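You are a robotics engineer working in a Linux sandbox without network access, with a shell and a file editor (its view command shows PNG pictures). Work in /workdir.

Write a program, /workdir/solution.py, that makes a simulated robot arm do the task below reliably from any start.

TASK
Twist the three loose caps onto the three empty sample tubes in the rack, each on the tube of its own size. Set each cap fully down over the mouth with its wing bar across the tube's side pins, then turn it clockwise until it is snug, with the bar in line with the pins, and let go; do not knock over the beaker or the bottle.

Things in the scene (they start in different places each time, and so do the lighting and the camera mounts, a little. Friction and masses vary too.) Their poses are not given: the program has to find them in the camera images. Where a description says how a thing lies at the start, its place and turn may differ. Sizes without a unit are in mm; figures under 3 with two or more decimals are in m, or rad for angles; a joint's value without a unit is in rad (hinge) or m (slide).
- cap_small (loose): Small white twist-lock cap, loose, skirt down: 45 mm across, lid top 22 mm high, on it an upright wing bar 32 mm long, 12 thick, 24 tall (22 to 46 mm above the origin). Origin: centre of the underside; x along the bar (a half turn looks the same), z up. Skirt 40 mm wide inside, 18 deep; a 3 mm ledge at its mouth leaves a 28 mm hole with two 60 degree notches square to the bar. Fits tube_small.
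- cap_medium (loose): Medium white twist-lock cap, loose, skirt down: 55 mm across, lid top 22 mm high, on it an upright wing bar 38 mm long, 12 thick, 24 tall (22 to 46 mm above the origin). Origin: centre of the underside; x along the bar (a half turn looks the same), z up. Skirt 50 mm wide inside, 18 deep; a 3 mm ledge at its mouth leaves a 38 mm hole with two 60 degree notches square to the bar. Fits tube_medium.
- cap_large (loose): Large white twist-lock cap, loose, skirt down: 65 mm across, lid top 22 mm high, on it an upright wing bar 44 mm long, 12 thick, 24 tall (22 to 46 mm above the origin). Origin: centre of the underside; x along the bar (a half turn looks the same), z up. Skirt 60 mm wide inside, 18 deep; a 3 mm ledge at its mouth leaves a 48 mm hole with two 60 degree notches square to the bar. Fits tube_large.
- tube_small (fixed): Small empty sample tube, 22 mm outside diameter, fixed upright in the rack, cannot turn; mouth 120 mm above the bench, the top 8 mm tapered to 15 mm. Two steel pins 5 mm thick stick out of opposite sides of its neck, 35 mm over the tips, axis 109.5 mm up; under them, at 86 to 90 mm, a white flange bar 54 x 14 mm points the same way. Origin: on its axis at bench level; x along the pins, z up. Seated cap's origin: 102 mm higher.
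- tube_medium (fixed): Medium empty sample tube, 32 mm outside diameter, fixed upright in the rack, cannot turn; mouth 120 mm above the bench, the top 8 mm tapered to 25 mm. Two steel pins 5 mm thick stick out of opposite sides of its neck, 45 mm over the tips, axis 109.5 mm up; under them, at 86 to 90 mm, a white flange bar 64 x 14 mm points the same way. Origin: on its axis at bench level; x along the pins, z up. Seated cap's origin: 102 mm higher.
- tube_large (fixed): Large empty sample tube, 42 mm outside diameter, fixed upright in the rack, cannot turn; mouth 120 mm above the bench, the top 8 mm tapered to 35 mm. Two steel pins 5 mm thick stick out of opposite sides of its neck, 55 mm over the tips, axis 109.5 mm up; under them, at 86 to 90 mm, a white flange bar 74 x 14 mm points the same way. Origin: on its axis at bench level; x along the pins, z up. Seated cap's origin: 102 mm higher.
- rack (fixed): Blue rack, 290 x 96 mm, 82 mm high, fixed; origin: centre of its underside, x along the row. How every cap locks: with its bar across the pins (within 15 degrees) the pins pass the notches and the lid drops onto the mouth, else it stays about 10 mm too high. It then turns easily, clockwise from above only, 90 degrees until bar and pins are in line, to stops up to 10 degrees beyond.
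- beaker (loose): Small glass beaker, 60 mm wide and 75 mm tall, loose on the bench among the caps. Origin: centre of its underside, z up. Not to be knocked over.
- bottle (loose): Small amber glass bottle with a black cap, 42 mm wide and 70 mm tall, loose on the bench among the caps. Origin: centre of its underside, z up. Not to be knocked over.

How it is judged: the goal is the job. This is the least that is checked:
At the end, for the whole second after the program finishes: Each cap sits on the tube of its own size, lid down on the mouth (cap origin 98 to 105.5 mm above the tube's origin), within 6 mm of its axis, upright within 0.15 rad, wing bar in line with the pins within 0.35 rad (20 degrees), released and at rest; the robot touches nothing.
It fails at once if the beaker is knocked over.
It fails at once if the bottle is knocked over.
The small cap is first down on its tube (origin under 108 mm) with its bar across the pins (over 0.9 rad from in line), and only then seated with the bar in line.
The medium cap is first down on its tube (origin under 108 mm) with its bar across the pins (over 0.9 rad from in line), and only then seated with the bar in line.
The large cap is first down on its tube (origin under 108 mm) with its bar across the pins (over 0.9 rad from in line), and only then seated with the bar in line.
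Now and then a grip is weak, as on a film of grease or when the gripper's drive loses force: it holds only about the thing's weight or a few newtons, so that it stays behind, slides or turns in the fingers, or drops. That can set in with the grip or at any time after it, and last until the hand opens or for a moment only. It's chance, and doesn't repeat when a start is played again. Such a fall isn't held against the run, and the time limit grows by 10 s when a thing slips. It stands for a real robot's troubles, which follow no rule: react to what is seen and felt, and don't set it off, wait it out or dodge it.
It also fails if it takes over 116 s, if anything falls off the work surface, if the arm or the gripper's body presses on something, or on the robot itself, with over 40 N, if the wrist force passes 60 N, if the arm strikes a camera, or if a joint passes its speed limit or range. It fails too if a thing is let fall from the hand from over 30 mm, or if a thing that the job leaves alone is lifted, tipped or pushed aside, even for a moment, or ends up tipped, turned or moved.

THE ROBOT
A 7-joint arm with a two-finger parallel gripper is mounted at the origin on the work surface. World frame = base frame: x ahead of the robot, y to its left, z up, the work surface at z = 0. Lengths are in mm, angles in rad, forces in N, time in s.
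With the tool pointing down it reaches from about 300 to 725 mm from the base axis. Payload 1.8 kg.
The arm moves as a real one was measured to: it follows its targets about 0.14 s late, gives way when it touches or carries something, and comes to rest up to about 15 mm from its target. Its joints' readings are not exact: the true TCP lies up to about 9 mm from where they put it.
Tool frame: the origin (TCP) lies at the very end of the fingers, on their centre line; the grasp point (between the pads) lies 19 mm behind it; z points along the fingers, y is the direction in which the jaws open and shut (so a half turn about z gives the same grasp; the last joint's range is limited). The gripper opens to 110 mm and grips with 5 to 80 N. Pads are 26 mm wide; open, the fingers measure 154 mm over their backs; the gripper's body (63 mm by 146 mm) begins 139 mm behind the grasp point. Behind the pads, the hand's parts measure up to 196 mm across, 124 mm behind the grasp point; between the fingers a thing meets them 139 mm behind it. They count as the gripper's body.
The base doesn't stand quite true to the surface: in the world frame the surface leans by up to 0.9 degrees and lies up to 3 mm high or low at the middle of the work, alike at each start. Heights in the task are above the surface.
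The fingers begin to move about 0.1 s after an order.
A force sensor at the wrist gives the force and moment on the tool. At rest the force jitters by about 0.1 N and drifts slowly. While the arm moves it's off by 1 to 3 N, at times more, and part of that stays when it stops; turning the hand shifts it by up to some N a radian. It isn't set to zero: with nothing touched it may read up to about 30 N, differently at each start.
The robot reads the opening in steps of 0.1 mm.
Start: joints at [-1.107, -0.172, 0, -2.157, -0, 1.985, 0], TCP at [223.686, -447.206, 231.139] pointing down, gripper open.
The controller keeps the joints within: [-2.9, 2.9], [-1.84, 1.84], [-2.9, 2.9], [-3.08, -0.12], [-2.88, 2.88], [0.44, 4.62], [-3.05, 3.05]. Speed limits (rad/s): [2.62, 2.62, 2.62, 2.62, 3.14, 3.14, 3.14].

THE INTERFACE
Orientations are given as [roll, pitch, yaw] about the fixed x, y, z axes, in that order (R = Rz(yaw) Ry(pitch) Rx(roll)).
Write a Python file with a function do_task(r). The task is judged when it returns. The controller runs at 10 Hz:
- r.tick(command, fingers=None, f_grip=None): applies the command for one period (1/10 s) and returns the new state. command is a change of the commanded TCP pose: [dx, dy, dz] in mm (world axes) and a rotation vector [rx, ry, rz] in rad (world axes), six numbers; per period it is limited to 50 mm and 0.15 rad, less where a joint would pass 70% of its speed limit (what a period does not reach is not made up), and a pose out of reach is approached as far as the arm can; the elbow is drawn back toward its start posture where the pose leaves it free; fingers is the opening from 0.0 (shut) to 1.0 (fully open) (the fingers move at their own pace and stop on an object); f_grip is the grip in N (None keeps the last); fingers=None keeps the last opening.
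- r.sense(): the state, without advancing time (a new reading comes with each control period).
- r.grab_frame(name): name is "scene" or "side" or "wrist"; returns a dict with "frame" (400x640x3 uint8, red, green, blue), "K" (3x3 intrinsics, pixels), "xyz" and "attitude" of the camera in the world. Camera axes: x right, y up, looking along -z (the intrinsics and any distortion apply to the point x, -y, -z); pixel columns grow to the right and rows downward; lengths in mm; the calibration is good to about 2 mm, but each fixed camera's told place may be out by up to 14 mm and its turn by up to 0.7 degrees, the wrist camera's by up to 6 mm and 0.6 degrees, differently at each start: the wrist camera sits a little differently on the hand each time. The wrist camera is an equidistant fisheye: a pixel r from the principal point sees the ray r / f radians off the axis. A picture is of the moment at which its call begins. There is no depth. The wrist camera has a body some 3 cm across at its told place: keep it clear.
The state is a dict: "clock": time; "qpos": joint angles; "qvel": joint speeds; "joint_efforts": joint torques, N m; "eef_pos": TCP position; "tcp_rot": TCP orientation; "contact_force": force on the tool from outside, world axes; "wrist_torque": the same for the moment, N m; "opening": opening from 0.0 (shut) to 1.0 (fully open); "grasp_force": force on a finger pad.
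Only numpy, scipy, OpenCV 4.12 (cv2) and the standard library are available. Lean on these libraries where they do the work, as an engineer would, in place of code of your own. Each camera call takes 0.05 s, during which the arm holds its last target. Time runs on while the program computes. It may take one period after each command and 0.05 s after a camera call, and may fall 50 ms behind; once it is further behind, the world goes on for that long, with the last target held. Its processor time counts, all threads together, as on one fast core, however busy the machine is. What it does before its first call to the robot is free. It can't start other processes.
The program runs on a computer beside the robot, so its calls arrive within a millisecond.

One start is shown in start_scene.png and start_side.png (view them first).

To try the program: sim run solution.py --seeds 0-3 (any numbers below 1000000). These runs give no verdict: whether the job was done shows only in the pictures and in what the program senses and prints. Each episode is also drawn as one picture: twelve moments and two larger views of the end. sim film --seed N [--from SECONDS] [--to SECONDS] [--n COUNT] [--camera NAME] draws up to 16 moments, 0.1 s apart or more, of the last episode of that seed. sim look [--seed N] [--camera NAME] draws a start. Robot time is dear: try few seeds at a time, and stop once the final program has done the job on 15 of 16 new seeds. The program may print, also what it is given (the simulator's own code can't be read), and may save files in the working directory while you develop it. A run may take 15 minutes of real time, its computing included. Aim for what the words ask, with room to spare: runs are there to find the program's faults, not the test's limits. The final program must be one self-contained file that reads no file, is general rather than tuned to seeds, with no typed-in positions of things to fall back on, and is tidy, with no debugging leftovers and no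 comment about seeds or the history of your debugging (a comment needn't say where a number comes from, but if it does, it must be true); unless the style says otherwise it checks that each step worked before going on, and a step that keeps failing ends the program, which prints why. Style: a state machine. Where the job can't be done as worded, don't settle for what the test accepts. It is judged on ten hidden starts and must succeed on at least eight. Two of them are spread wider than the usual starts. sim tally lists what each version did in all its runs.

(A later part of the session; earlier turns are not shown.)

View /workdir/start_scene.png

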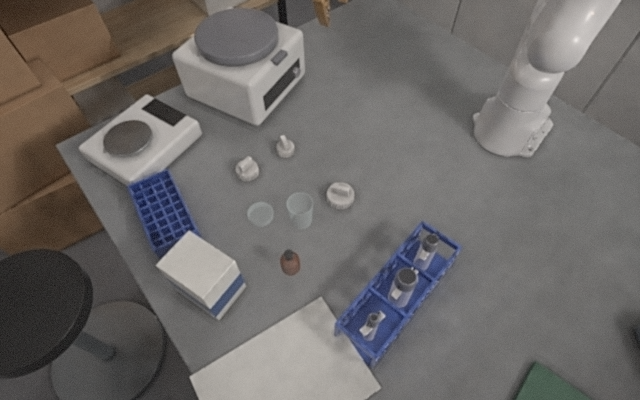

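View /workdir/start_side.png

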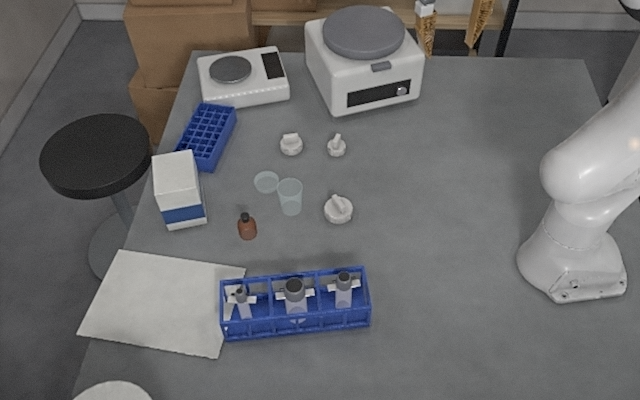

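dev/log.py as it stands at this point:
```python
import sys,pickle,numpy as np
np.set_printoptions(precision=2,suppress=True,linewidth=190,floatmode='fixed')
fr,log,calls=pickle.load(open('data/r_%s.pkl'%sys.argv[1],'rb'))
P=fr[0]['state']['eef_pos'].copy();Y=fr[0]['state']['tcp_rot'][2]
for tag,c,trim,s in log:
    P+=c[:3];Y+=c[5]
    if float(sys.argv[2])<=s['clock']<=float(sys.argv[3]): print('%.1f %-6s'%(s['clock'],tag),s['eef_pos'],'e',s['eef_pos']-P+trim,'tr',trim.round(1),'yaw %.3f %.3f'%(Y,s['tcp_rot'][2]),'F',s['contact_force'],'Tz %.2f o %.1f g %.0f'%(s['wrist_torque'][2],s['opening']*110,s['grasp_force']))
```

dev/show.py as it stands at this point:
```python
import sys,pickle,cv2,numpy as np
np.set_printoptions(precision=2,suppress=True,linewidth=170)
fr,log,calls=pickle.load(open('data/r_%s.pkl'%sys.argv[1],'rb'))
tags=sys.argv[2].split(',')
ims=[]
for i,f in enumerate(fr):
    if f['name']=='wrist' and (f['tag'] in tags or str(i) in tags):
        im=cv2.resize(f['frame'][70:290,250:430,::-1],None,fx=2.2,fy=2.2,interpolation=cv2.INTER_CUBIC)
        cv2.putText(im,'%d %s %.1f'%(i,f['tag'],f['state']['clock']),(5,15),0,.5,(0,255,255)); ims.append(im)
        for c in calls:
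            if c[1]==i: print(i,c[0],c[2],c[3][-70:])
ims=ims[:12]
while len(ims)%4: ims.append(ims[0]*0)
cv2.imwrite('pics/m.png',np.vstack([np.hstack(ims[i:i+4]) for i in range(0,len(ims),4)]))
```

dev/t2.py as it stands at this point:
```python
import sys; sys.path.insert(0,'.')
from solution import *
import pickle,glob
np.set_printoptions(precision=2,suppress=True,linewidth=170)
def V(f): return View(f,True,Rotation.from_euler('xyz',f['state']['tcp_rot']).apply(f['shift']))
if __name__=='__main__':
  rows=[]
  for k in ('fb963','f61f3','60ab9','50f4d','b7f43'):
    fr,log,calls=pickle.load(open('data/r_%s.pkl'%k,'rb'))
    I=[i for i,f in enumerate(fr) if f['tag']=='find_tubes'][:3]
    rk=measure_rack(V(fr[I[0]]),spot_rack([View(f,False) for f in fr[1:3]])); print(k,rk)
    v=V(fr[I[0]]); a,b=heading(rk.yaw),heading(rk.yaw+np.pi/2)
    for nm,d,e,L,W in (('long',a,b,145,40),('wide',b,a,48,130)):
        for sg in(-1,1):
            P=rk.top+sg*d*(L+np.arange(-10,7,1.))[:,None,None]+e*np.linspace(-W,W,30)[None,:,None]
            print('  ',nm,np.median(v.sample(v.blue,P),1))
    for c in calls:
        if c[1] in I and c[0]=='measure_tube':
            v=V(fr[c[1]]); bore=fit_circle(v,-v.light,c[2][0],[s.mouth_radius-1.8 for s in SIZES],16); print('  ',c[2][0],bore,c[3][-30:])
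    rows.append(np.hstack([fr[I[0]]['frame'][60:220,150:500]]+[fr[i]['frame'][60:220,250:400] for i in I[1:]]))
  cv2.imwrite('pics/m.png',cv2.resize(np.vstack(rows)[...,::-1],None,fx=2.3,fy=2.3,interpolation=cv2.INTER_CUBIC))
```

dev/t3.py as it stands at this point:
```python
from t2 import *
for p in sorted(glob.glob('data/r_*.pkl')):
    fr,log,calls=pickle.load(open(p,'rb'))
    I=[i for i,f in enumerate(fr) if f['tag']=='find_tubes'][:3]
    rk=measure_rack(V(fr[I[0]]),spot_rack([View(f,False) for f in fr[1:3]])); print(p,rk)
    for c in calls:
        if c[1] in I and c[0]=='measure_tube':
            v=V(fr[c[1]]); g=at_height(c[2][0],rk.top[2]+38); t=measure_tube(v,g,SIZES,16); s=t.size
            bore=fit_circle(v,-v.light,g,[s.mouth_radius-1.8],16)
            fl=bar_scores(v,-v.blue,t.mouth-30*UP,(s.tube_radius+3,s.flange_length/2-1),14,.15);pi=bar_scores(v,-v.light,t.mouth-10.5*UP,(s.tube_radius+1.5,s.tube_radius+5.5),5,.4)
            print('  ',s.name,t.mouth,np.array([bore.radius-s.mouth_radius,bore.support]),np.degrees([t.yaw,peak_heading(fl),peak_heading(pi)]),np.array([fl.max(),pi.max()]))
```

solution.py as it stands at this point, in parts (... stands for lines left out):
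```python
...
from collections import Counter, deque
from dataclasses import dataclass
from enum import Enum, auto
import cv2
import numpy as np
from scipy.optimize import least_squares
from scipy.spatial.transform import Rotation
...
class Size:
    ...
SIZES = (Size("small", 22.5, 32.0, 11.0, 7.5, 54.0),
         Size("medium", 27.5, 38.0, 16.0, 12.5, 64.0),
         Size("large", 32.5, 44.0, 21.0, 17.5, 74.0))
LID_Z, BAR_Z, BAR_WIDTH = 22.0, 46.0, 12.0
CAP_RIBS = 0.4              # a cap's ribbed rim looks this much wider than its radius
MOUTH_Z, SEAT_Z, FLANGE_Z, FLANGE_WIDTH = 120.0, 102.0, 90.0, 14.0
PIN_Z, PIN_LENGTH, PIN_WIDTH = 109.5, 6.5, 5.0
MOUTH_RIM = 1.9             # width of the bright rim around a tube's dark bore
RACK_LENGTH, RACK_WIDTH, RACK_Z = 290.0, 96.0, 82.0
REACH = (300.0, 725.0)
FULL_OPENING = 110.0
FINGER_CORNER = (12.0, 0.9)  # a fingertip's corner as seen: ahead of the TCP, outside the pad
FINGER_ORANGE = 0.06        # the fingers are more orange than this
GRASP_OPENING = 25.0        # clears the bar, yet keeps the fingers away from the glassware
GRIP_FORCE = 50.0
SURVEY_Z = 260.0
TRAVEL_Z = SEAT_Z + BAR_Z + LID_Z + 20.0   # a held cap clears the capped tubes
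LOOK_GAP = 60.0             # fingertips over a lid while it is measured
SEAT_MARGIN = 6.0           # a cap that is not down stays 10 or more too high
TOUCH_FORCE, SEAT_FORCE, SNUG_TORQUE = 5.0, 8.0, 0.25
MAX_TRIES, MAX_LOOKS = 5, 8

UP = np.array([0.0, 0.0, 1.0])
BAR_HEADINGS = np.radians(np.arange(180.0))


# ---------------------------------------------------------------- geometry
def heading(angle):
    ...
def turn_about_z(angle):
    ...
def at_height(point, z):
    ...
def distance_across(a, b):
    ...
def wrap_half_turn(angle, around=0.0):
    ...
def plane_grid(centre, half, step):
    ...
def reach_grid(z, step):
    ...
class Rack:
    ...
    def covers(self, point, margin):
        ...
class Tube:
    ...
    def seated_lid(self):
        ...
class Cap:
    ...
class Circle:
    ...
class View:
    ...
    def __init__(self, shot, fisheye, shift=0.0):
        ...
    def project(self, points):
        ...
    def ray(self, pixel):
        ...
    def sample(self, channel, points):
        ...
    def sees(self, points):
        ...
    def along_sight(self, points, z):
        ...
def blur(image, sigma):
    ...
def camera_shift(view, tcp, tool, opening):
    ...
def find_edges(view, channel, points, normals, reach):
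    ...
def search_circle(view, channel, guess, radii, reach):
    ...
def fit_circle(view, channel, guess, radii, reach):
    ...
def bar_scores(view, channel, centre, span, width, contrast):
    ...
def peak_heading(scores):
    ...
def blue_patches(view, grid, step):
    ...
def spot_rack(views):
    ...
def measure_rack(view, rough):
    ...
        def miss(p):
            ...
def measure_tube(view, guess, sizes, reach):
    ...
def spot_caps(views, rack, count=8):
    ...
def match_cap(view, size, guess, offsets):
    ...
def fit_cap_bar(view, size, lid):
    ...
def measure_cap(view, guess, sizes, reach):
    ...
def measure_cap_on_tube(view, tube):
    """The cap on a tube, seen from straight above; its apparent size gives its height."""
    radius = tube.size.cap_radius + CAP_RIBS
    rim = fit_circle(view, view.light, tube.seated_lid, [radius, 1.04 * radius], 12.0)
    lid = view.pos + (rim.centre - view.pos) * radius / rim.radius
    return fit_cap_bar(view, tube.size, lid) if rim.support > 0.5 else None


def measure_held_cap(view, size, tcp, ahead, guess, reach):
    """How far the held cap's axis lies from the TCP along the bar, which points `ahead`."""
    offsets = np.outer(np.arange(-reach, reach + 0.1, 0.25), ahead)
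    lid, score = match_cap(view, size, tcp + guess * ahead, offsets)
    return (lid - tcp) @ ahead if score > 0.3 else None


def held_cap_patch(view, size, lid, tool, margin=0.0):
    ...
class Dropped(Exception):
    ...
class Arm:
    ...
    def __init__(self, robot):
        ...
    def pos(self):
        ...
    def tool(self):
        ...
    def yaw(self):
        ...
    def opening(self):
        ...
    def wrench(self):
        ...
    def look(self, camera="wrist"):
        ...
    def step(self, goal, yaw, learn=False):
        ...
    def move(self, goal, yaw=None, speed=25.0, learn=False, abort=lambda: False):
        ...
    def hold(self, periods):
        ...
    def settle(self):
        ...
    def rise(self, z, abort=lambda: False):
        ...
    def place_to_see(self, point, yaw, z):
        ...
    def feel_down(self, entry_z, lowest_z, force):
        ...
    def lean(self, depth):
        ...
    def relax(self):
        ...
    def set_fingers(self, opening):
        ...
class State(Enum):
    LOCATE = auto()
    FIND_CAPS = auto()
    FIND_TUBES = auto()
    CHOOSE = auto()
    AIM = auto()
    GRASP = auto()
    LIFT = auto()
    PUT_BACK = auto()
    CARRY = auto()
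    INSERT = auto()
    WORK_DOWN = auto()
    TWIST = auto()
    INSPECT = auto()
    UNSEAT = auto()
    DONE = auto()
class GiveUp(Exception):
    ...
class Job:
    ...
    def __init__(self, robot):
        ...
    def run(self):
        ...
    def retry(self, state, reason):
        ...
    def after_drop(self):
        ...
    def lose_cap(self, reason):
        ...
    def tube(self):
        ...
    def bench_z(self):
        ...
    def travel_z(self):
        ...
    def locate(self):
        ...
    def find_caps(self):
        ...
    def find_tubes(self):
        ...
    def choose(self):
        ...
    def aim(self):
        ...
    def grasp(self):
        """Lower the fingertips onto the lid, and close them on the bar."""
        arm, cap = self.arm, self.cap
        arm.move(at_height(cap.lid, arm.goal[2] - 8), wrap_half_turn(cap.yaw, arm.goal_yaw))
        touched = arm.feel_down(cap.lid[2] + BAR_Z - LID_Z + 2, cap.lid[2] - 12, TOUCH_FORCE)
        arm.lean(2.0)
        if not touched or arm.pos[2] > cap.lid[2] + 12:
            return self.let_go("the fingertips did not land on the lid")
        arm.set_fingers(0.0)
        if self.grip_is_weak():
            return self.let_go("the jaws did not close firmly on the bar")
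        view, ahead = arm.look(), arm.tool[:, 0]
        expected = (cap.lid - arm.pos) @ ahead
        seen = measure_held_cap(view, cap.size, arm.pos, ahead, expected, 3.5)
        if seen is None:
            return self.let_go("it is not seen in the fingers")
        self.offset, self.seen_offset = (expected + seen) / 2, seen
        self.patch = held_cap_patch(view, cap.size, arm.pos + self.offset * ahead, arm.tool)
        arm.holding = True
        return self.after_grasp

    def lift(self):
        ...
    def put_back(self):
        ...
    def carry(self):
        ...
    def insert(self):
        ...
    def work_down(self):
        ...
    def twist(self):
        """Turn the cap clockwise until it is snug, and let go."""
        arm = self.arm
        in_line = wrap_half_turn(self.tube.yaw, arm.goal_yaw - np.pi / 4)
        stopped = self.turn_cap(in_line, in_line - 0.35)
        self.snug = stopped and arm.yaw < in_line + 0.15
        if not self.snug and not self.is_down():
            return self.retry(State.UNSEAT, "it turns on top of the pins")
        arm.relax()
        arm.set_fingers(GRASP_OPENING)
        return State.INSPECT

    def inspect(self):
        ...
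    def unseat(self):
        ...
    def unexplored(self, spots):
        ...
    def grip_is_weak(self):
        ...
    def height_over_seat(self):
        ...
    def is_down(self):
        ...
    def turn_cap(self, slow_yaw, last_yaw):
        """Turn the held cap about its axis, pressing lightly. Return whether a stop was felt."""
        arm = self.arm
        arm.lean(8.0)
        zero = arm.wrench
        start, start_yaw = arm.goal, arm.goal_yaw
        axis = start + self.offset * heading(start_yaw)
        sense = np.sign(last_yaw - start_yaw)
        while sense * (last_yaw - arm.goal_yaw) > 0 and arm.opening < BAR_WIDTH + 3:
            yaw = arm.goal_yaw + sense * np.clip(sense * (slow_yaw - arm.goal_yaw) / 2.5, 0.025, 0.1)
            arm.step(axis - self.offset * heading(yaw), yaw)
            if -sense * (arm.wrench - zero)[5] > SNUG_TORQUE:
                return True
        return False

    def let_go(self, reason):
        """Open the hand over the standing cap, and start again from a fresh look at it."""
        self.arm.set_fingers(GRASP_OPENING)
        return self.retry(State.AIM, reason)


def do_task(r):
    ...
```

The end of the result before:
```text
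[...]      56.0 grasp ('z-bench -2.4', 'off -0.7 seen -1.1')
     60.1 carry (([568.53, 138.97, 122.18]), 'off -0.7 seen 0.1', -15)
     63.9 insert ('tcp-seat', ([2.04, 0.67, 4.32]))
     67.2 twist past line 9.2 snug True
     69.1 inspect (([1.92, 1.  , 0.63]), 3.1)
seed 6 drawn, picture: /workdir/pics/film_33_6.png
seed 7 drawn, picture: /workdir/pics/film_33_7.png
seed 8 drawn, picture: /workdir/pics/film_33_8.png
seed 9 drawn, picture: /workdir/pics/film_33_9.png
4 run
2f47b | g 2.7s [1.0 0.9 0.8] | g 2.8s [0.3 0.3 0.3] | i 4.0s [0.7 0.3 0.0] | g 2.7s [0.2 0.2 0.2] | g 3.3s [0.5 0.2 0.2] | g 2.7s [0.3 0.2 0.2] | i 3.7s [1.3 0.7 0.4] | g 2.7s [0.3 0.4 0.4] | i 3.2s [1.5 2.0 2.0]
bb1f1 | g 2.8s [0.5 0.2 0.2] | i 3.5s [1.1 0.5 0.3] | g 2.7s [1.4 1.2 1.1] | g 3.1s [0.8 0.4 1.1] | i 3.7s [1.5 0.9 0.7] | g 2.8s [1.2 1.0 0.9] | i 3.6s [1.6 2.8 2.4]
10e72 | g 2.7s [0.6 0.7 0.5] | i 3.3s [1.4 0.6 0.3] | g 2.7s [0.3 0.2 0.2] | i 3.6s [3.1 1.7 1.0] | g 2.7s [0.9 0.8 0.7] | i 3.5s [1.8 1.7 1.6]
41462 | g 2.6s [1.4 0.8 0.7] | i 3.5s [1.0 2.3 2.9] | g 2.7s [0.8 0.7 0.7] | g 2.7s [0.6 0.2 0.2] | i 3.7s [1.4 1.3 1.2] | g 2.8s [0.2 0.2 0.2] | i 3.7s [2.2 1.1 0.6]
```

```bash
cd /workdir; python3 dev/log.py 2f47b 57.6 59.6 | cut -c1-170; echo; python3 dev/log.py 41462 57.6 64.5 | awk 'NR%3==0'| cut -c1-170; echo; python3 dev/log.py 2f47b 37.8 40.2 | cut -c1-170;echo; python3 dev/log.py 2f47b 43.9 44.8 | cut -c1-170; python3 dev/show.py 2f47b grasp,lift,carry >/dev/null; cp pics/m.png pics/m2.png;  python3 dev/show.py 41462 grasp,lift,carry >/dev/null
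```

View /workdir/pics/m2.png

View /workdir/pics/m.png

```text
57.6 twist  [562.98 138.58 126.91] e [ 1.92 -0.63  7.99] tr [ 1.10 -2.10  0.00] yaw -0.229 -0.169 F [-5.49  7.21  9.62] Tz -0.21 o 9.1 g 51
57.7 twist  [562.95 138.85 126.92] e [ 1.89 -0.36  8.00] tr [ 1.10 -2.10  0.00] yaw -0.254 -0.196 F [-5.04  7.90  9.07] Tz -0.21 o 9.1 g 51
57.8 twist  [563.06 139.12 126.97] e [ 2.01 -0.07  8.05] tr [ 1.10 -2.10  0.00] yaw -0.279 -0.221 F [-4.80  8.53  6.99] Tz -0.20 o 9.1 g 51
57.9 twist  [563.16 139.37 127.01] e [2.11 0.20 8.09] tr [ 1.10 -2.10  0.00] yaw -0.304 -0.246 F [-4.03  7.99  6.24] Tz -0.23 o 9.1 g 51
58.0 twist  [563.24 139.23 127.02] e [2.19 0.07 8.10] tr [ 1.10 -2.10  0.00] yaw -0.329 -0.272 F [-4.17  7.16  5.85] Tz -0.17 o 9.1 g 51
58.1 twist  [563.26 139.12 127.01] e [ 2.22 -0.02  8.09] tr [ 1.10 -2.10  0.00] yaw -0.354 -0.296 F [-3.92  7.50  6.57] Tz -0.13 o 9.1 g 51
58.2 twist  [563.30 138.98 127.02] e [ 2.27 -0.15  8.10] tr [ 1.10 -2.10  0.00] yaw -0.379 -0.319 F [-4.98  7.08  6.80] Tz -0.08 o 9.1 g 51
58.3 twist  [563.33 138.83 127.02] e [ 2.31 -0.29  8.10] tr [ 1.10 -2.10  0.00] yaw -0.404 -0.342 F [-4.64  7.52  6.79] Tz -0.03 o 9.1 g 51
58.4 twist  [563.37 138.69 127.02] e [ 2.35 -0.42  8.10] tr [ 1.10 -2.10  0.00] yaw -0.429 -0.365 F [-5.33  6.78  7.66] Tz 0.03 o 9.1 g 51
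58.5 twist  [563.41 138.52 127.02] e [ 2.40 -0.58  8.10] tr [ 1.10 -2.10  0.00] yaw -0.454 -0.389 F [-6.04  6.79  7.61] Tz 0.09 o 9.1 g 51
58.6 twist  [563.44 138.38 127.01] e [ 2.43 -0.70  8.09] tr [ 1.10 -2.10  0.00] yaw -0.479 -0.412 F [-6.13  6.49  8.07] Tz 0.13 o 9.1 g 51
58.7 twist  [563.45 138.18 127.01] e [ 2.45 -0.88  8.08] tr [ 1.10 -2.10  0.00] yaw -0.504 -0.434 F [-6.12  5.66  8.95] Tz 0.18 o 9.1 g 51
58.8 twist  [563.44 138.04 127.00] e [ 2.45 -1.02  8.08] tr [ 1.10 -2.10  0.00] yaw -0.529 -0.457 F [-6.13  5.52  8.07] Tz 0.18 o 9.1 g 51
58.9 twist  [563.47 137.87 126.99] e [ 2.48 -1.16  8.07] tr [ 1.10 -2.10  0.00] yaw -0.554 -0.481 F [-6.40  5.81  8.43] Tz 0.30 o 9.1 g 52
59.0 twist  [563.43 137.84 127.00] e [-0.04 -0.03  0.01] tr [0.00 0.00 0.00] yaw -0.481 -0.491 F [-5.70  5.60  7.84] Tz 0.27 o 9.2 g 52
59.1 twist  [563.42 137.84 127.04] e [-0.04 -0.03  0.04] tr [0.00 0.00 0.00] yaw -0.481 -0.483 F [-5.12  5.72  6.66] Tz 0.21 o 9.1 g 51
59.2 twist  [563.58 137.82 127.18] e [ 0.11 -0.05  0.18] tr [0.00 0.00 0.00] yaw -0.481 -0.482 F [-3.61  6.11  4.94] Tz -0.22 o 22.3 g 2
59.3 twist  [563.58 137.83 127.17] e [ 0.11 -0.05  0.18] tr [0.00 0.00 0.00] yaw -0.481 -0.482 F [-3.72  6.43  4.71] Tz -0.21 o 24.6 g 2
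59.4 twist  [563.58 137.82 127.17] e [ 0.11 -0.05  0.18] tr [0.00 0.00 0.00] yaw -0.481 -0.482 F [-3.66  6.46  4.90] Tz -0.22 o 24.9 g 2
59.5 inspect [563.64 137.84 127.23] e [ 0.17 -0.04 -2.57] tr [0.00 0.00 0.00] yaw -0.481 -0.482 F [-3.95  6.45  4.59] Tz -0.22 o 24.9 g 2
59.6 inspect [564.08 137.94 127.67] e [ 0.61  0.07 -9.52] tr [0.00 0.00 0.00] yaw -0.481 -0.482 F [-3.97  6.80  2.40] Tz -0.24 o 24.9 g 1

57.9 lift   [ 400.00 -276.31  179.00] e [  5.50   2.94 -13.18] tr [ 0.40 -0.60  0.00] yaw 0.813 0.808 F [-2.90 -0.53 -2.88] Tz 0.02 o 9.1 g 51
58.1 carry  [ 402.79 -270.60  186.19] e [ -2.46 -12.31  -6.00] tr [0.00 0.00 0.00] yaw 0.843 0.822 F [-3.48 -1.81 -3.76] Tz 0.02 o 11.7 g 4
58.5 carry  [ 421.67 -238.24  186.06] e [-11.05 -33.53  -6.12] tr [0.00 0.00 0.00] yaw 0.921 0.894 F [-1.34 -2.44 -3.16] Tz 0.01 o 8.9 g 50
58.8 carry  [ 453.40 -170.05  185.72] e [-16.34 -37.54  -6.46] tr [0.00 0.00 0.00] yaw 1.027 0.993 F [-1.17 -2.59 -4.46] Tz 0.01 o 8.9 g 50
59.0 carry  [485.27 -92.09 189.98] e [-23.88 -36.45  -2.20] tr [0.00 0.00 0.00] yaw 1.139 1.104 F [-2.99 -1.45 -1.42] Tz 0.00 o 8.9 g 50
59.4 carry  [522.55 -17.56 190.74] e [-21.23 -29.47  -1.44] tr [0.00 0.00 0.00] yaw 1.238 1.208 F [-3.39 -0.60 -3.27] Tz 0.00 o 8.9 g 50
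59.6 carry  [551.65  42.60 189.03] e [-14.83 -13.56  -3.15] tr [0.00 0.00 0.00] yaw 1.303 1.287 F [-2.78 -0.22 -4.02] Tz -0.01 o 8.9 g 50
60.0 carry  [566.62  69.15 187.69] e [-4.81  3.32 -4.50] tr [0.00 0.00 0.00] yaw 1.317 1.325 F [-2.72 -0.55 -4.08] Tz -0.02 o 8.9 g 50
60.3 insert [568.57  68.18 187.68] e [-2.74 -0.83 -4.50] tr [0.00 0.00 0.00] yaw 1.317 1.323 F [-3.10 -1.54 -3.73] Tz -0.02 o 8.9 g 50
60.6 insert [567.32  85.29 188.35] e [ -2.75 -17.47  -3.83] tr [0.00 0.00 0.00] yaw 1.317 1.326 F [-2.94 -1.71 -3.75] Tz -0.02 o 8.9 g 50
60.9 insert [564.57 126.69 188.68] e [-4.27 -9.83 -3.50] tr [0.00 0.00 0.00] yaw 1.316 1.327 F [-3.70  0.54 -3.47] Tz -0.02 o 8.9 g 50
61.2 insert [564.02 144.50 187.94] e [-4.69  4.80 -1.24] tr [0.00 0.00 0.00] yaw 1.316 1.329 F [-2.65 -0.94 -4.12] Tz -0.01 o 8.9 g 50
61.5 insert [563.85 139.27 182.00] e [-4.86 -0.43  1.81] tr [ 2.10 -1.40  0.00] yaw 1.316 1.321 F [-2.97 -1.67 -3.77] Tz -0.02 o 8.9 g 50
61.8 insert [565.88 139.46 173.07] e [-2.84 -0.24  1.89] tr [ 4.10 -1.10  0.00] yaw 1.316 1.320 F [-2.72 -2.04 -3.53] Tz -0.02 o 8.9 g 50
62.1 insert [568.68 140.32 164.65] e [-0.03  0.63  2.47] tr [ 4.90 -1.10  0.00] yaw 1.316 1.320 F [-2.84 -1.22 -4.02] Tz -0.02 o 8.9 g 50
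62.4 insert [571.28 140.53 156.85] e [2.56 0.83 3.66] tr [ 4.50 -1.40  0.00] yaw 1.316 1.319 F [-3.13 -0.88 -4.25] Tz -0.01 o 8.9 g 50
62.7 insert [571.35 140.14 150.54] e [2.63 0.44 0.36] tr [ 3.30 -1.80  0.00] yaw 1.316 1.318 F [-3.10 -0.97 -4.21] Tz -0.02 o 8.9 g 50
63.0 insert [570.68 139.59 147.08] e [ 1.96 -0.10  3.90] tr [ 2.20 -1.90  0.00] yaw 1.316 1.318 F [-3.24 -0.86 -4.40] Tz -0.01 o 8.9 g 50
63.3 insert [569.39 139.21 138.30] e [ 0.67 -0.49  4.12] tr [ 1.50 -1.80  0.00] yaw 1.316 1.318 F [-2.95 -1.28 -4.65] Tz -0.02 o 8.9 g 50
63.6 insert [569.43 139.47 130.72] e [ 0.71 -0.22  5.54] tr [ 1.30 -1.60  0.00] yaw 1.316 1.319 F [-4.20 -1.30  0.81] Tz -0.01 o 8.9 g 50
63.9 insert [570.56 139.65 130.50] e [ 1.85 -0.05 14.32] tr [ 1.20 -1.50  0.00] yaw 1.316 1.319 F [-5.81 -1.60  5.20] Tz -0.02 o 8.9 g 50
64.2 twist  [570.91 139.68 130.51] e [2.06 0.03 8.01] tr [ 1.20 -1.50  0.00] yaw 1.116 1.247 F [-5.01 -0.69  4.21] Tz 0.02 o 8.9 g 50
64.5 twist  [571.10 139.79 130.44] e [2.07 0.28 7.94] tr [ 1.20 -1.50  0.00] yaw 0.816 0.973 F [-5.70 -1.50  4.03] Tz 0.02 o 8.9 g 50

37.9 lift   [ 534.61 -100.74   23.27] e [ 1.36  0.01 -0.56] tr [0.40 0.80 0.00] yaw 0.359 0.354 F [-4.11  5.61  5.86] Tz -0.17 o 9.1 g 51
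38.0 lift   [ 534.66 -100.74   23.35] e [ 1.41  0.01 -6.92] tr [0.40 0.80 0.00] yaw 0.359 0.354 F [-3.63  5.61  2.88] Tz -0.17 o 9.1 g 51
38.1 lift   [ 534.77 -100.65   23.52] e [  1.52   0.10 -14.44] tr [0.40 0.80 0.00] yaw 0.359 0.354 F [-3.30  5.56  0.25] Tz -0.18 o 9.1 g 51
38.2 lift   [ 535.20 -100.30   25.16] e [  1.95   0.45 -19.26] tr [0.40 0.80 0.00] yaw 0.359 0.354 F [-3.63  6.09  0.10] Tz -0.18 o 9.1 g 51
38.3 lift   [535.54 -99.87  29.40] e [  2.29   0.88 -17.72] tr [0.40 0.80 0.00] yaw 0.359 0.354 F [-3.32  6.00  0.61] Tz -0.18 o 9.1 g 51
38.4 lift   [536.15 -99.62  34.51] e [  2.90   1.13 -12.61] tr [0.40 0.80 0.00] yaw 0.359 0.354 F [-2.84  4.81  0.76] Tz -0.18 o 9.1 g 51
38.5 lift   [536.58 -99.49  38.08] e [ 3.33  1.26 -9.04] tr [0.40 0.80 0.00] yaw 0.359 0.354 F [-3.59  6.13  1.09] Tz -0.19 o 11.5 g 5
38.6 put_back [536.74 -99.45  39.44] e [ 3.49  1.30 -5.34] tr [0.40 0.80 0.00] yaw 0.359 0.354 F [-3.45  5.93  0.25] Tz -0.18 o 11.7 g 3
38.8 put_back [536.68 -99.39  39.42] e [ 3.43  1.36 -1.01] tr [-0.20  0.60  0.00] yaw 0.359 0.354 F [-3.28  5.68  0.42] Tz -0.17 o 11.7 g 3
38.9 put_back [536.56 -99.38  39.32] e [3.31 1.37 1.24] tr [-0.70  0.40  0.00] yaw 0.359 0.354 F [-3.02  6.13  0.52] Tz -0.18 o 11.7 g 3
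39.0 put_back [535.85 -99.41  38.84] e [2.60 1.34 0.76] tr [-1.20  0.20  0.00] yaw 0.359 0.353 F [-3.03  5.99  0.12] Tz -0.18 o 11.7 g 3
39.0 put_back [534.83 -99.43  38.16] e [1.58 1.32 3.08] tr [-1.20  0.20  0.00] yaw 0.359 0.353 F [-3.56  6.33  0.65] Tz -0.18 o 11.7 g 3
39.1 put_back [533.50 -99.32  36.98] e [0.25 1.43 4.90] tr [-1.40  0.00  0.00] yaw 0.359 0.352 F [-3.38  6.21  1.18] Tz -0.18 o 11.7 g 3
39.2 put_back [532.32 -99.22  34.99] e [-0.93  1.53  5.91] tr [-1.40 -0.20  0.00] yaw 0.359 0.352 F [-3.27  6.48  0.98] Tz -0.19 o 11.7 g 3
39.4 put_back [531.85 -99.27  32.22] e [-1.40  1.48  6.14] tr [-1.30 -0.40  0.00] yaw 0.359 0.352 F [-2.86  5.87  0.55] Tz -0.17 o 11.7 g 3
39.5 put_back [531.75 -99.44  29.00] e [-1.50  1.31  5.92] tr [-1.10 -0.60  0.00] yaw 0.359 0.352 F [-3.51  6.27  0.86] Tz -0.19 o 11.7 g 3
39.5 put_back [531.83 -99.66  25.65] e [-1.42  1.09  5.57] tr [-0.90 -0.80  0.00] yaw 0.359 0.351 F [-3.03  5.49  0.50] Tz -0.19 o 11.7 g 3
39.6 put_back [532.26 -99.72  23.11] e [-0.99  1.03  6.02] tr [-0.70 -1.00  0.00] yaw 0.359 0.351 F [-4.40  6.74  6.76] Tz -0.20 o 11.9 g 5
39.8 put_back [533.52 -99.21  23.34] e [0.27 1.54 0.23] tr [-0.50 -1.20  0.00] yaw 0.359 0.352 F [-3.89  6.47  5.53] Tz -0.20 o 11.9 g 3
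39.9 put_back [533.80 -99.15  23.45] e [0.55 1.60 0.35] tr [-0.50 -1.20  0.00] yaw 0.359 0.353 F [-3.79  6.53  5.34] Tz -0.18 o 11.9 g 3
40.0 put_back [534.10 -99.64  23.56] e [0.85 1.11 0.46] tr [-0.50 -1.20  0.00] yaw 0.359 0.352 F [-3.02  5.77  4.34] Tz -0.18 o 22.9 g 2
40.0 put_back [ 534.30 -100.36   23.64] e [1.05 0.39 0.54] tr [-0.50 -1.20  0.00] yaw 0.359 0.350 F [-2.95  5.70  4.25] Tz -0.18 o 24.7 g 2
40.1 put_back [ 534.34 -100.47   23.65] e [1.09 0.28 0.55] tr [-0.50 -1.20  0.00] yaw 0.359 0.350 F [-3.15  5.85  4.39] Tz -0.18 o 24.9 g 2

43.9 grasp  [ 532.01 -100.08   23.35] e [ 1.26 -0.58  2.25] tr [-0.50 -2.90  0.00] yaw 0.356 0.348 F [-4.06  6.28  5.52] Tz -0.18 o 9.1 g 51
44.0 grasp  [ 532.01 -100.06   23.34] e [ 1.26 -0.56  2.24] tr [-0.50 -2.90  0.00] yaw 0.356 0.348 F [-4.06  6.11  5.02] Tz -0.19 o 9.8 g 30
44.1 grasp  [ 532.02 -100.04   23.35] e [ 1.27 -0.54  2.25] tr [-0.50 -2.90  0.00] yaw 0.356 0.348 F [-3.85  5.97  5.50] Tz -0.18 o 11.3 g 10
44.2 grasp  [ 532.02 -100.04   23.34] e [ 1.27 -0.54  2.24] tr [-0.50 -2.90  0.00] yaw 0.356 0.348 F [-3.96  6.12  5.60] Tz -0.17 o 11.4 g 10
44.3 grasp  [ 532.03 -100.04   23.35] e [ 1.28 -0.54  2.25] tr [-0.50 -2.90  0.00] yaw 0.356 0.348 F [-3.93  6.14  5.37] Tz -0.18 o 11.4 g 10
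44.4 grasp  [ 532.40 -100.03   23.43] e [ 1.65 -0.53  2.34] tr [-0.50 -2.90  0.00] yaw 0.356 0.348 F [-3.63  6.11  5.28] Tz -0.18 o 22.7 g 2
44.5 grasp  [532.46 -99.90  23.44] e [ 1.71 -0.40  2.34] tr [-0.50 -2.90  0.00] yaw 0.356 0.348 F [-3.91  6.43  5.20] Tz -0.17 o 24.7 g 2
44.6 grasp  [532.49 -99.74  23.44] e [ 1.74 -0.24  2.34] tr [-0.50 -2.90  0.00] yaw 0.356 0.348 F [-4.12  5.92  5.35] Tz -0.18 o 24.9 g 2
44.7 aim    [532.48 -99.86  23.45] e [ 1.73 -0.36 -0.37] tr [-0.50 -2.90  0.00] yaw 0.356 0.348 F [-3.96  6.08  5.22] Tz -0.18 o 24.9 g 2
44.8 aim    [532.60 -99.88  23.67] e [ 1.85 -0.38 -7.30] tr [-0.70 -2.80  0.00] yaw 0.356 0.348 F [-3.76  5.92  3.81] Tz -0.19 o 24.9 g 2
```

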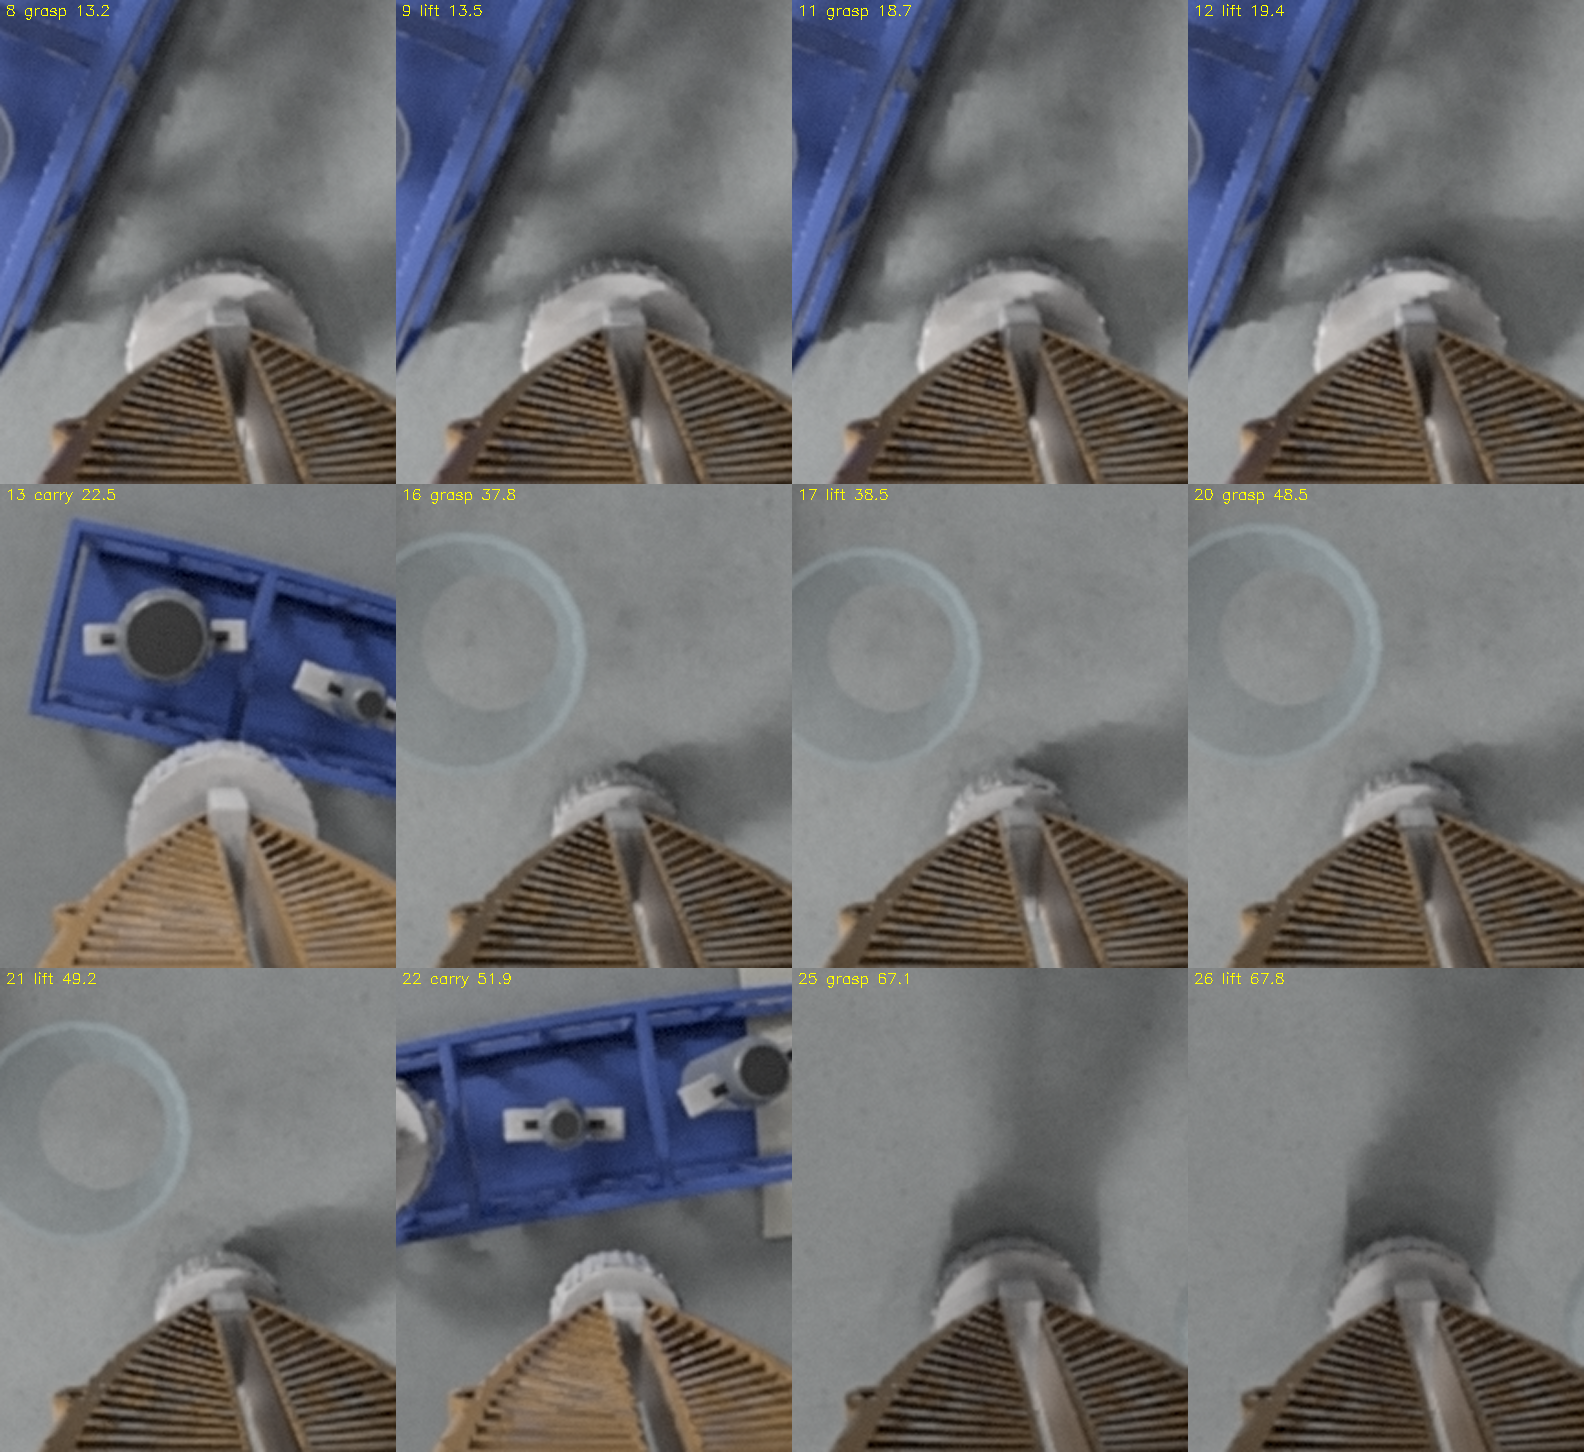

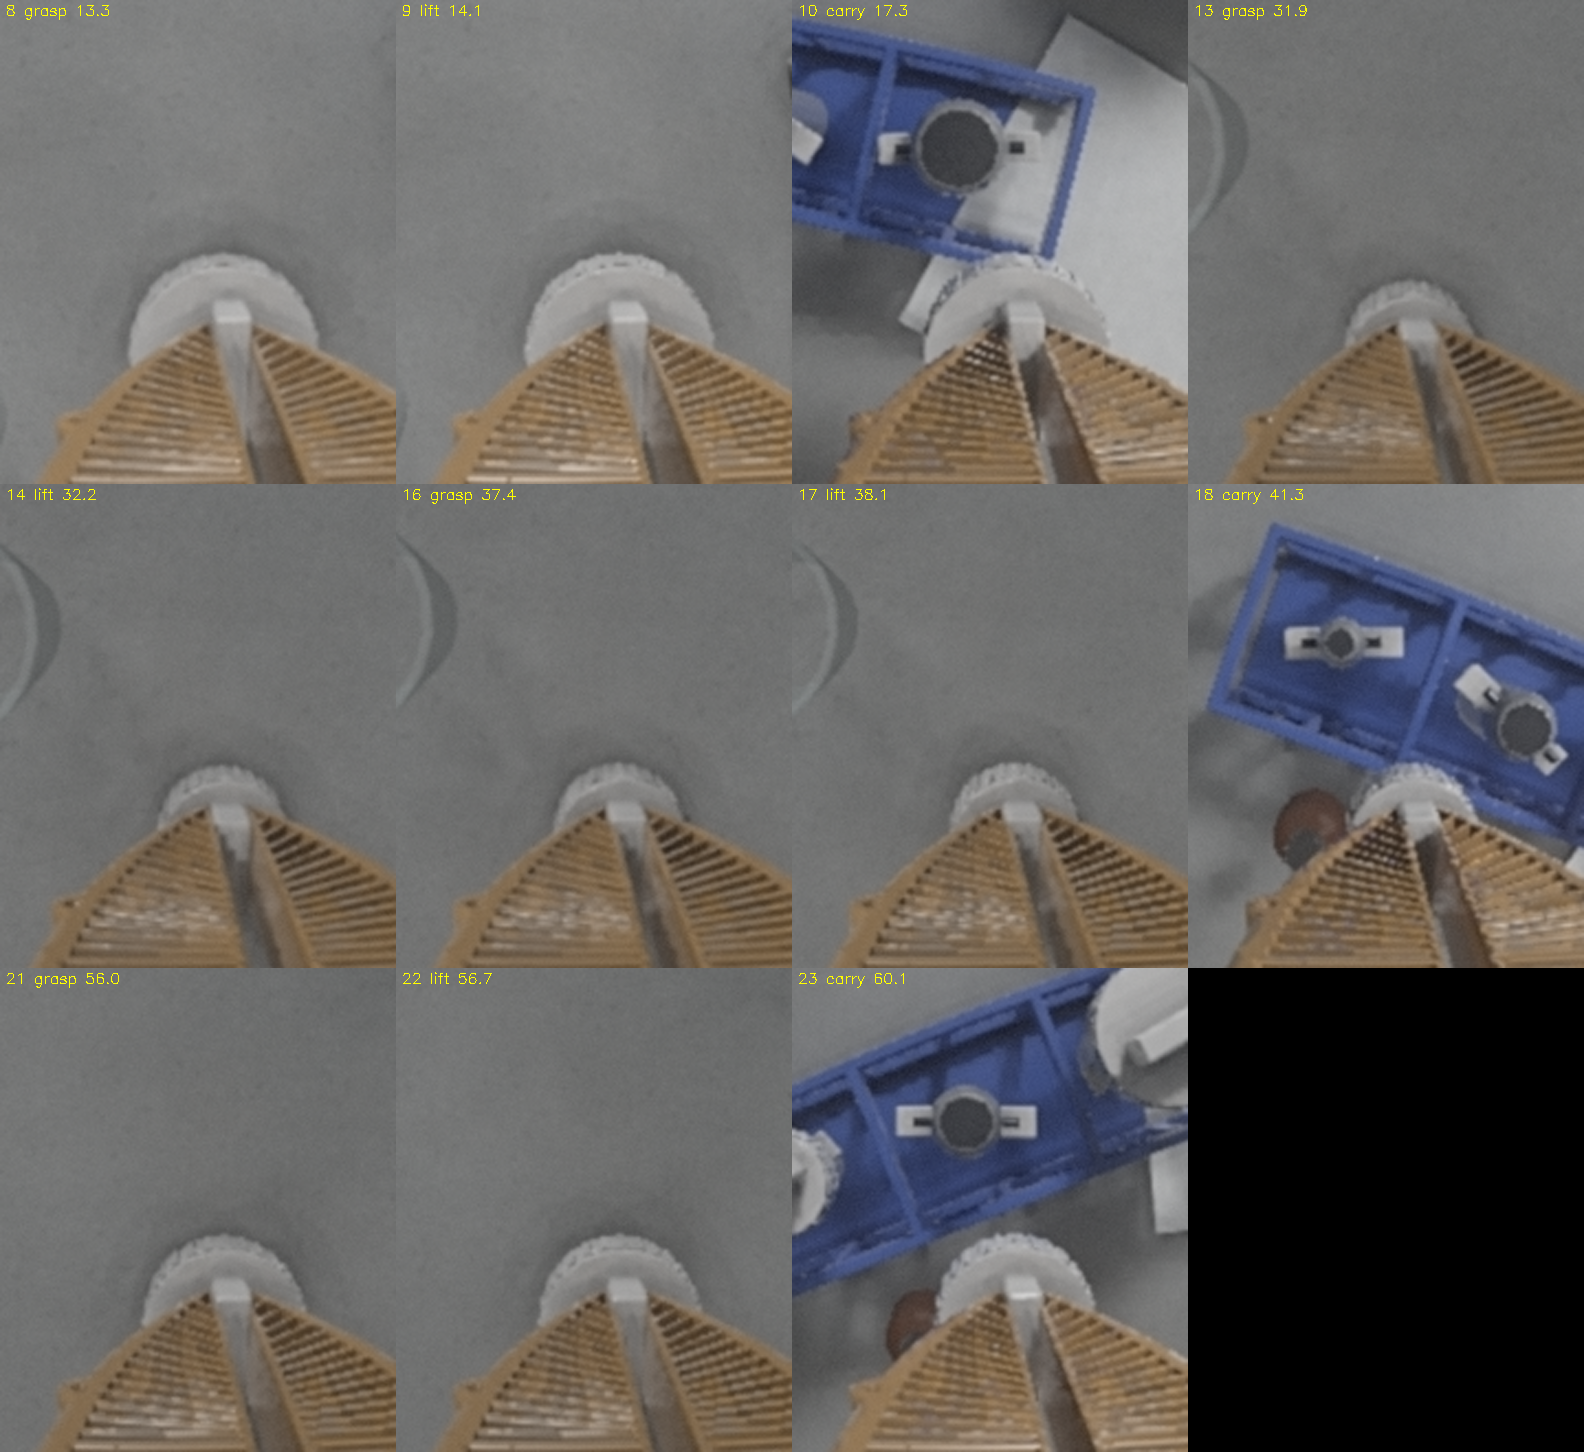

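```bash
cd /workdir; python3 - <<'E'
s=open('solution.py').read()
def rep(a,b,n=1):
    global s
    assert s.count(a)>=1,a
    s=s.replace(a,b)
def between(a,b,new):
    global s
    i=s.index(a); j=s.index(b,i); s=s[:i]+new+s[j:]
between("        zero = arm.wrench\n        start, start_yaw","    def let_go",'''        zero = arm.wrench[5]
        axis = arm.goal + self.offset * heading(arm.goal_yaw)
        sense = np.sign(last_yaw - arm.goal_yaw)
        while sense * (last_yaw - arm.goal_yaw) > 0 and arm.opening < BAR_WIDTH + 3:
            stride = np.clip(sense * (slow_yaw - arm.goal_yaw) / 2.5, 0.025, 0.1)
            yaw = arm.goal_yaw + sense * stride
            arm.step(axis - self.offset * heading(yaw), yaw)
            torque = arm.wrench[5] - zero
            if -sense * torque > SNUG_TORQUE:
                return True
            zero += np.clip(torque, -TORQUE_DRIFT * stride, TORQUE_DRIFT * stride)
        return False

''')
rep("in_line - 0.35)","in_line - 0.5)")
rep("MAX_TRIES, MAX_LOOKS","TORQUE_DRIFT = 0.25         # most that the torque's zero shifts per rad that the hand turns\nMAX_TRIES, MAX_LOOKS")
open('solution.py','w').write(s)
E
cat > dev/t6.py <<'E'
from t2 import *
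for p_ in sorted(glob.glob('data/r_*.pkl')):
    fr,log,calls=pickle.load(open(p_,'rb'))
    for c in calls:
        if c[0]=='measure_held_cap' and fr[c[1]]['tag']=='carry':
            v=V(fr[c[1]]); tcp,ah,g,_,n=c[2]; s=[s for s in SIZES if s.name==n][0]
            print(p_[7:12],n[0],np.array([match_cap(v,s,tcp+g*ah,np.outer([d-.25,d,d+.25],ah))[1] for d in range(-7,8)]))
E
python3 dev/t6.py
cat > dev/inject.py <<'E'

FAULTS=__F__
_Job=Job
class Job(_Job):
    def fault(s,k):
        key=(3-len(s.todo),k)
        if key in FAULTS: FAULTS.remove(key); print('%.1f INJECT'%s.arm.state['clock'],k); return True
    def insert(s):
        t=s.tube
        if s.fault('miss'): t.mouth=t.mouth+[0,12.,0]; o=_Job.insert(s); t.mouth=t.mouth-[0,12.,0]; return o
        if s.fault('yaw'): t.yaw-=0.6; o=_Job.insert(s); t.yaw+=0.6; return o
        if s.fault('droptube'):
            a=s.arm; a.move(at_height(t.mouth,s.travel_z)); a.feel_down(150,t.seated_lid[2]+22,8); a.fingers=30; a.hold(5); a.fingers=0; a.move(a.goal+20*UP); a.hold(8)
        return _Job.insert(s)
    def carry(s):
        a=s.arm
        if s.fault('drop'):
            g=a.place_to_see(s.tube.mouth,1.5,s.travel_z); n=[0]
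            def ab():
                n[0]+=1
                if n[0]==3: a.fingers=16
                if n[0]==6: a.fingers=0
                return False
            a.move(g,1.5,speed=20.,abort=ab)
        if s.fault('slide'):
            a.move(at_height(a.goal,60)); a.feel_down(60,10,4); a.lean(0); a.set_fingers(20); a.move(a.goal+16*UP); a.hold(5); print('up',a.pos); a.set_fingers(0); a.holding=True; a.rise(s.travel_z)
        return _Job.carry(s)
    def twist(s):
        global GRIP_FORCE
        if s.fault('weak'):
            GRIP_FORCE=5.; o=_Job.twist(s); GRIP_FORCE=50.; return o
        return _Job.twist(s)
E
cat > dev/inj.sh <<'E'
(cat solution.py; sed "s/__F__/$2/" dev/inject.py; cat dev/tail.py) > dev/run_inj.py; sim run dev/run_inj.py --seeds $1
E
bash dev/inj.sh 10 "[(0,'miss'),(1,'yaw'),(2,'weak')]"; bash dev/inj.sh 11 "[(0,'drop'),(1,'slide'),(2,'droptube')]"
```

```text
10e72 s [0.42 0.43 0.41 0.37 0.42 0.41 0.43 0.47 0.5  0.5  0.35 0.32 0.33 0.29 0.25]
10e72 m [0.27 0.26 0.28 0.3  0.29 0.31 0.34 0.42 0.47 0.47 0.38 0.35 0.34 0.3  0.22]
10e72 l [0.2  0.23 0.24 0.25 0.35 0.4  0.46 0.51 0.44 0.39 0.34 0.34 0.29 0.22 0.19]
2f47b l [0.2  0.2  0.18 0.19 0.28 0.35 0.41 0.53 0.59 0.62 0.6  0.57 0.58 0.48 0.42]
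2f47b s [0.31 0.28 0.3  0.32 0.37 0.36 0.51 0.54 0.55 0.49 0.36 0.41 0.41 0.39 0.32]
2f47b m [0.27 0.26 0.22 0.21 0.23 0.29 0.32 0.35 0.43 0.43 0.38 0.43 0.44 0.4  0.39]
41462 l [0.23 0.28 0.31 0.31 0.35 0.37 0.44 0.48 0.47 0.4  0.39 0.4  0.34 0.31 0.26]
41462 s [0.41 0.38 0.33 0.37 0.36 0.36 0.46 0.55 0.55 0.48 0.44 0.45 0.4  0.37 0.39]
41462 m [0.21 0.24 0.24 0.23 0.26 0.29 0.34 0.5  0.6  0.59 0.5  0.41 0.38 0.32 0.28]
bb1f1 l [0.21 0.24 0.24 0.26 0.34 0.39 0.5  0.55 0.55 0.5  0.51 0.49 0.41 0.33 0.28]
bb1f1 m [0.24 0.24 0.24 0.29 0.31 0.4  0.53 0.55 0.56 0.51 0.51 0.43 0.34 0.31 0.26]
bb1f1 s [0.39 0.34 0.31 0.29 0.3  0.37 0.4  0.41 0.41 0.33 0.29 0.3  0.3  0.28 0.26]
seed 10: stopped at 126.01 s: out of time (126.01 s)
  peaks (forces smoothed over 0.04 s; joint_speed as a share of its limit): {'wrist_N': 14.2, 'joint_speed': 0.5}
  printed:
    12.8 WEAK in lift [440.81 -23.1   23.5 ] 1.9828303843314643
    12.9 s: medium cap: the grip has gone weak; next: PUT_BACK
    21.9 INJECT miss
    25.0 s: medium cap: it stopped short of its seat; next: WORK_DOWN
    32.9 s: medium cap: it turns on top of the pins; next: UNSEAT
    35.9 s: medium cap: the grip is too weak to lift it; next: INSPECT
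    37.8 s: medium cap: it rides on top of the pins; next: AIM
    50.4 s: medium cap: it turns on top of the pins; next: UNSEAT
    51.8 s: medium cap: the pins hold it after all; next: TWIST
    55.2 s: medium cap: it turns on top of the pins; next: UNSEAT
    90.1 INJECT yaw
    93.8 s: small cap: it stopped short of its seat; next: WORK_DOWN
    101.0 s: small cap: it turns on top of the pins; next: UNSEAT
    key adafd
      0.1 locate [ 3.31  4.21 -3.91]
      2.5 find_caps [('l', [501.0, -308.0, 22.0]), ('m', [440.0, -23.0, 22.0]), ('s', [681.0, -36.0, 22.0])]
      7.5 find_tubes (([578.12, 135.5 ,  84.38]), [('s', [577.6, 141.0, 122.4], 8), ('m', [672.4, 121.7, 122.4], -19), ('l', [483.1, 147.6, 122.4], 12)])
      9.8 aim ('medium', ([439.  , -23.5 ,  24.38]), 36)
     12.6 grasp ('z-bench -0.9', 'off -1.5 seen -1.2')
     14.3 put_back 
     15.4 aim ('medium', ([438.5 , -23.25,  24.38]), 35)
     18.2 grasp ('z-bench -1.8', 'off -1.0 seen -1.3')
     21.9 carry (([672.41, 121.91, 122.38]), 'off -1.0 seen -0.0', -19)
     25.0 insert ('tcp-seat', ([ 3.43, 13.32, 19.37]))
     28.9 work_down ('tcp-seat', ([ 4.15, 10.56,  6.87]))
     32.9 twist past line 26.4 snug False
     35.9 unseat 
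     37.8 inspect (([ 1.83,  5.25, 11.85]), -82.0)
     39.4 aim ('medium', ([674.49, 131.41, 138.23]), 60)
     42.6 grasp ('z-bench 107.0', 'off -0.3 seen -0.3')
     44.6 unseat 
     45.8 carry (([672.22, 121.88, 122.38]), 'off -1.8 seen -3.3', -19)
     49.5 insert ('tcp-seat', ([2.92, 4.68, 5.78]))
     50.4 twist past line -54.2 snug False
     51.8 unseat 
     55.2 twist past line 26.4 snug False
     59.1 unseat 
     63.8 put_back 
     64.8 aim ('medium', ([439.  , -24.25,  24.38]), 32)
     67.7 grasp ('z-bench -1.8', 'off -1.2 seen -1.3')
     71.2 carry (([672.45, 121.78, 122.38]), 'off -1.2 seen 0.4', -19)
     75.0 insert ('tcp-seat', ([0.94, 0.77, 1.37]))
     78.2 twist past line 7.6 snug True
     80.1 inspect (([ 1.25,  1.67, -0.33]), 2.2)
     82.7 aim ('small', ([677.25, -36.  ,  24.38]), -37)
     85.3 grasp ('z-bench 0.9', 'off -0.3 seen -0.0')
     90.1 carry (([577.42, 140.89, 122.38]), 'off -0.3 seen 1.7', 8)
     93.8 insert ('tcp-seat', ([ 0.93, -0.01, 10.51]))
     97.7 work_down ('tcp-seat', ([6.76, 0.17, 8.03]))
    101.0 twist past line 26.1 snug False
    105.0 unseat 
    106.0 carry (([577.57, 141.16, 122.38]), 'off -1.4 seen -0.5', 8)
    109.3 insert ('tcp-seat', ([-0.21,  1.22,  1.21]))
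    113.0 twist past line 14.3 snug True
    115.0 inspect (([ 3.73, -0.18,  2.93]), 12.2)
    118.2 aim ('large', ([ 500.  , -310.75,   24.38]), 58)
    120.9 grasp ('z-bench -1.6', 'off -1.6 seen -2.1')
    125.0 carry (([483.17, 147.44, 122.38]), 'off -1.6 seen -0.6', 12)
seed 10 drawn, picture: /workdir/pics/film_34_10.png
1 run
seed 11: ran (37.28 s, 0.72 s of it while the program computed)
  peaks (forces smoothed over 0.04 s; joint_speed as a share of its limit): {'wrist_N': 7.67, 'joint_speed': 0.4}
  printed:
    15.3 INJECT drop
    15.7 WEAK in carry [504.88 -77.76 188.19] 0.0
    16.0 s: small cap: it slipped out of the fingers; next: FIND_CAPS
    Giving up: a cap is not to be seen upright on the bench.
    key eba48
      0.1 locate [ 4.54 -2.56 -2.03]
      2.1 find_caps [('l', [574.0, -274.0, 22.0]), ('m', [612.0, -390.0, 22.0]), ('s', [498.0, -90.0, 22.0])]
      7.5 find_tubes (([542.72, 153.16,  84.6 ]), [('l', [546.7, 153.8, 122.6], 1), ('s', [634.7, 128.7, 122.6], -33), ('m', [445.4, 181.8, 122.6], -13)])
     10.7 aim ('small', ([498.75, -86.75,  24.6 ]), -9)
     13.4 grasp ('z-bench -0.9', 'off -1.3 seen -0.9')
     17.4 find_caps [('l', [574.0, -274.0, 22.0]), ('m', [612.0, -390.0, 22.0])]
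     19.6 find_caps [('l', [574.0, -274.0, 22.0]), ('m', [612.0, -390.0, 22.0])]
     21.7 find_caps [('l', [574.0, -274.0, 22.0]), ('m', [612.0, -390.0, 22.0])]
     24.5 find_caps [('l', [574.0, -274.0, 22.0]), ('m', [612.0, -390.0, 22.0])]
     26.1 find_caps [('l', [574.0, -274.0, 22.0]), ('m', [612.0, -390.0, 22.0])]
     28.3 find_caps [('l', [574.0, -274.0, 22.0]), ('m', [612.0, -390.0, 22.0])]
     29.6 find_caps [('l', [574.0, -274.0, 22.0]), ('m', [612.0, -390.0, 22.0])]
     33.0 find_caps [('l', [574.0, -274.0, 22.0]), ('m', [612.0, -390.0, 22.0])]
seed 11 drawn, picture: /workdir/pics/film_35_11.png
1 run
```

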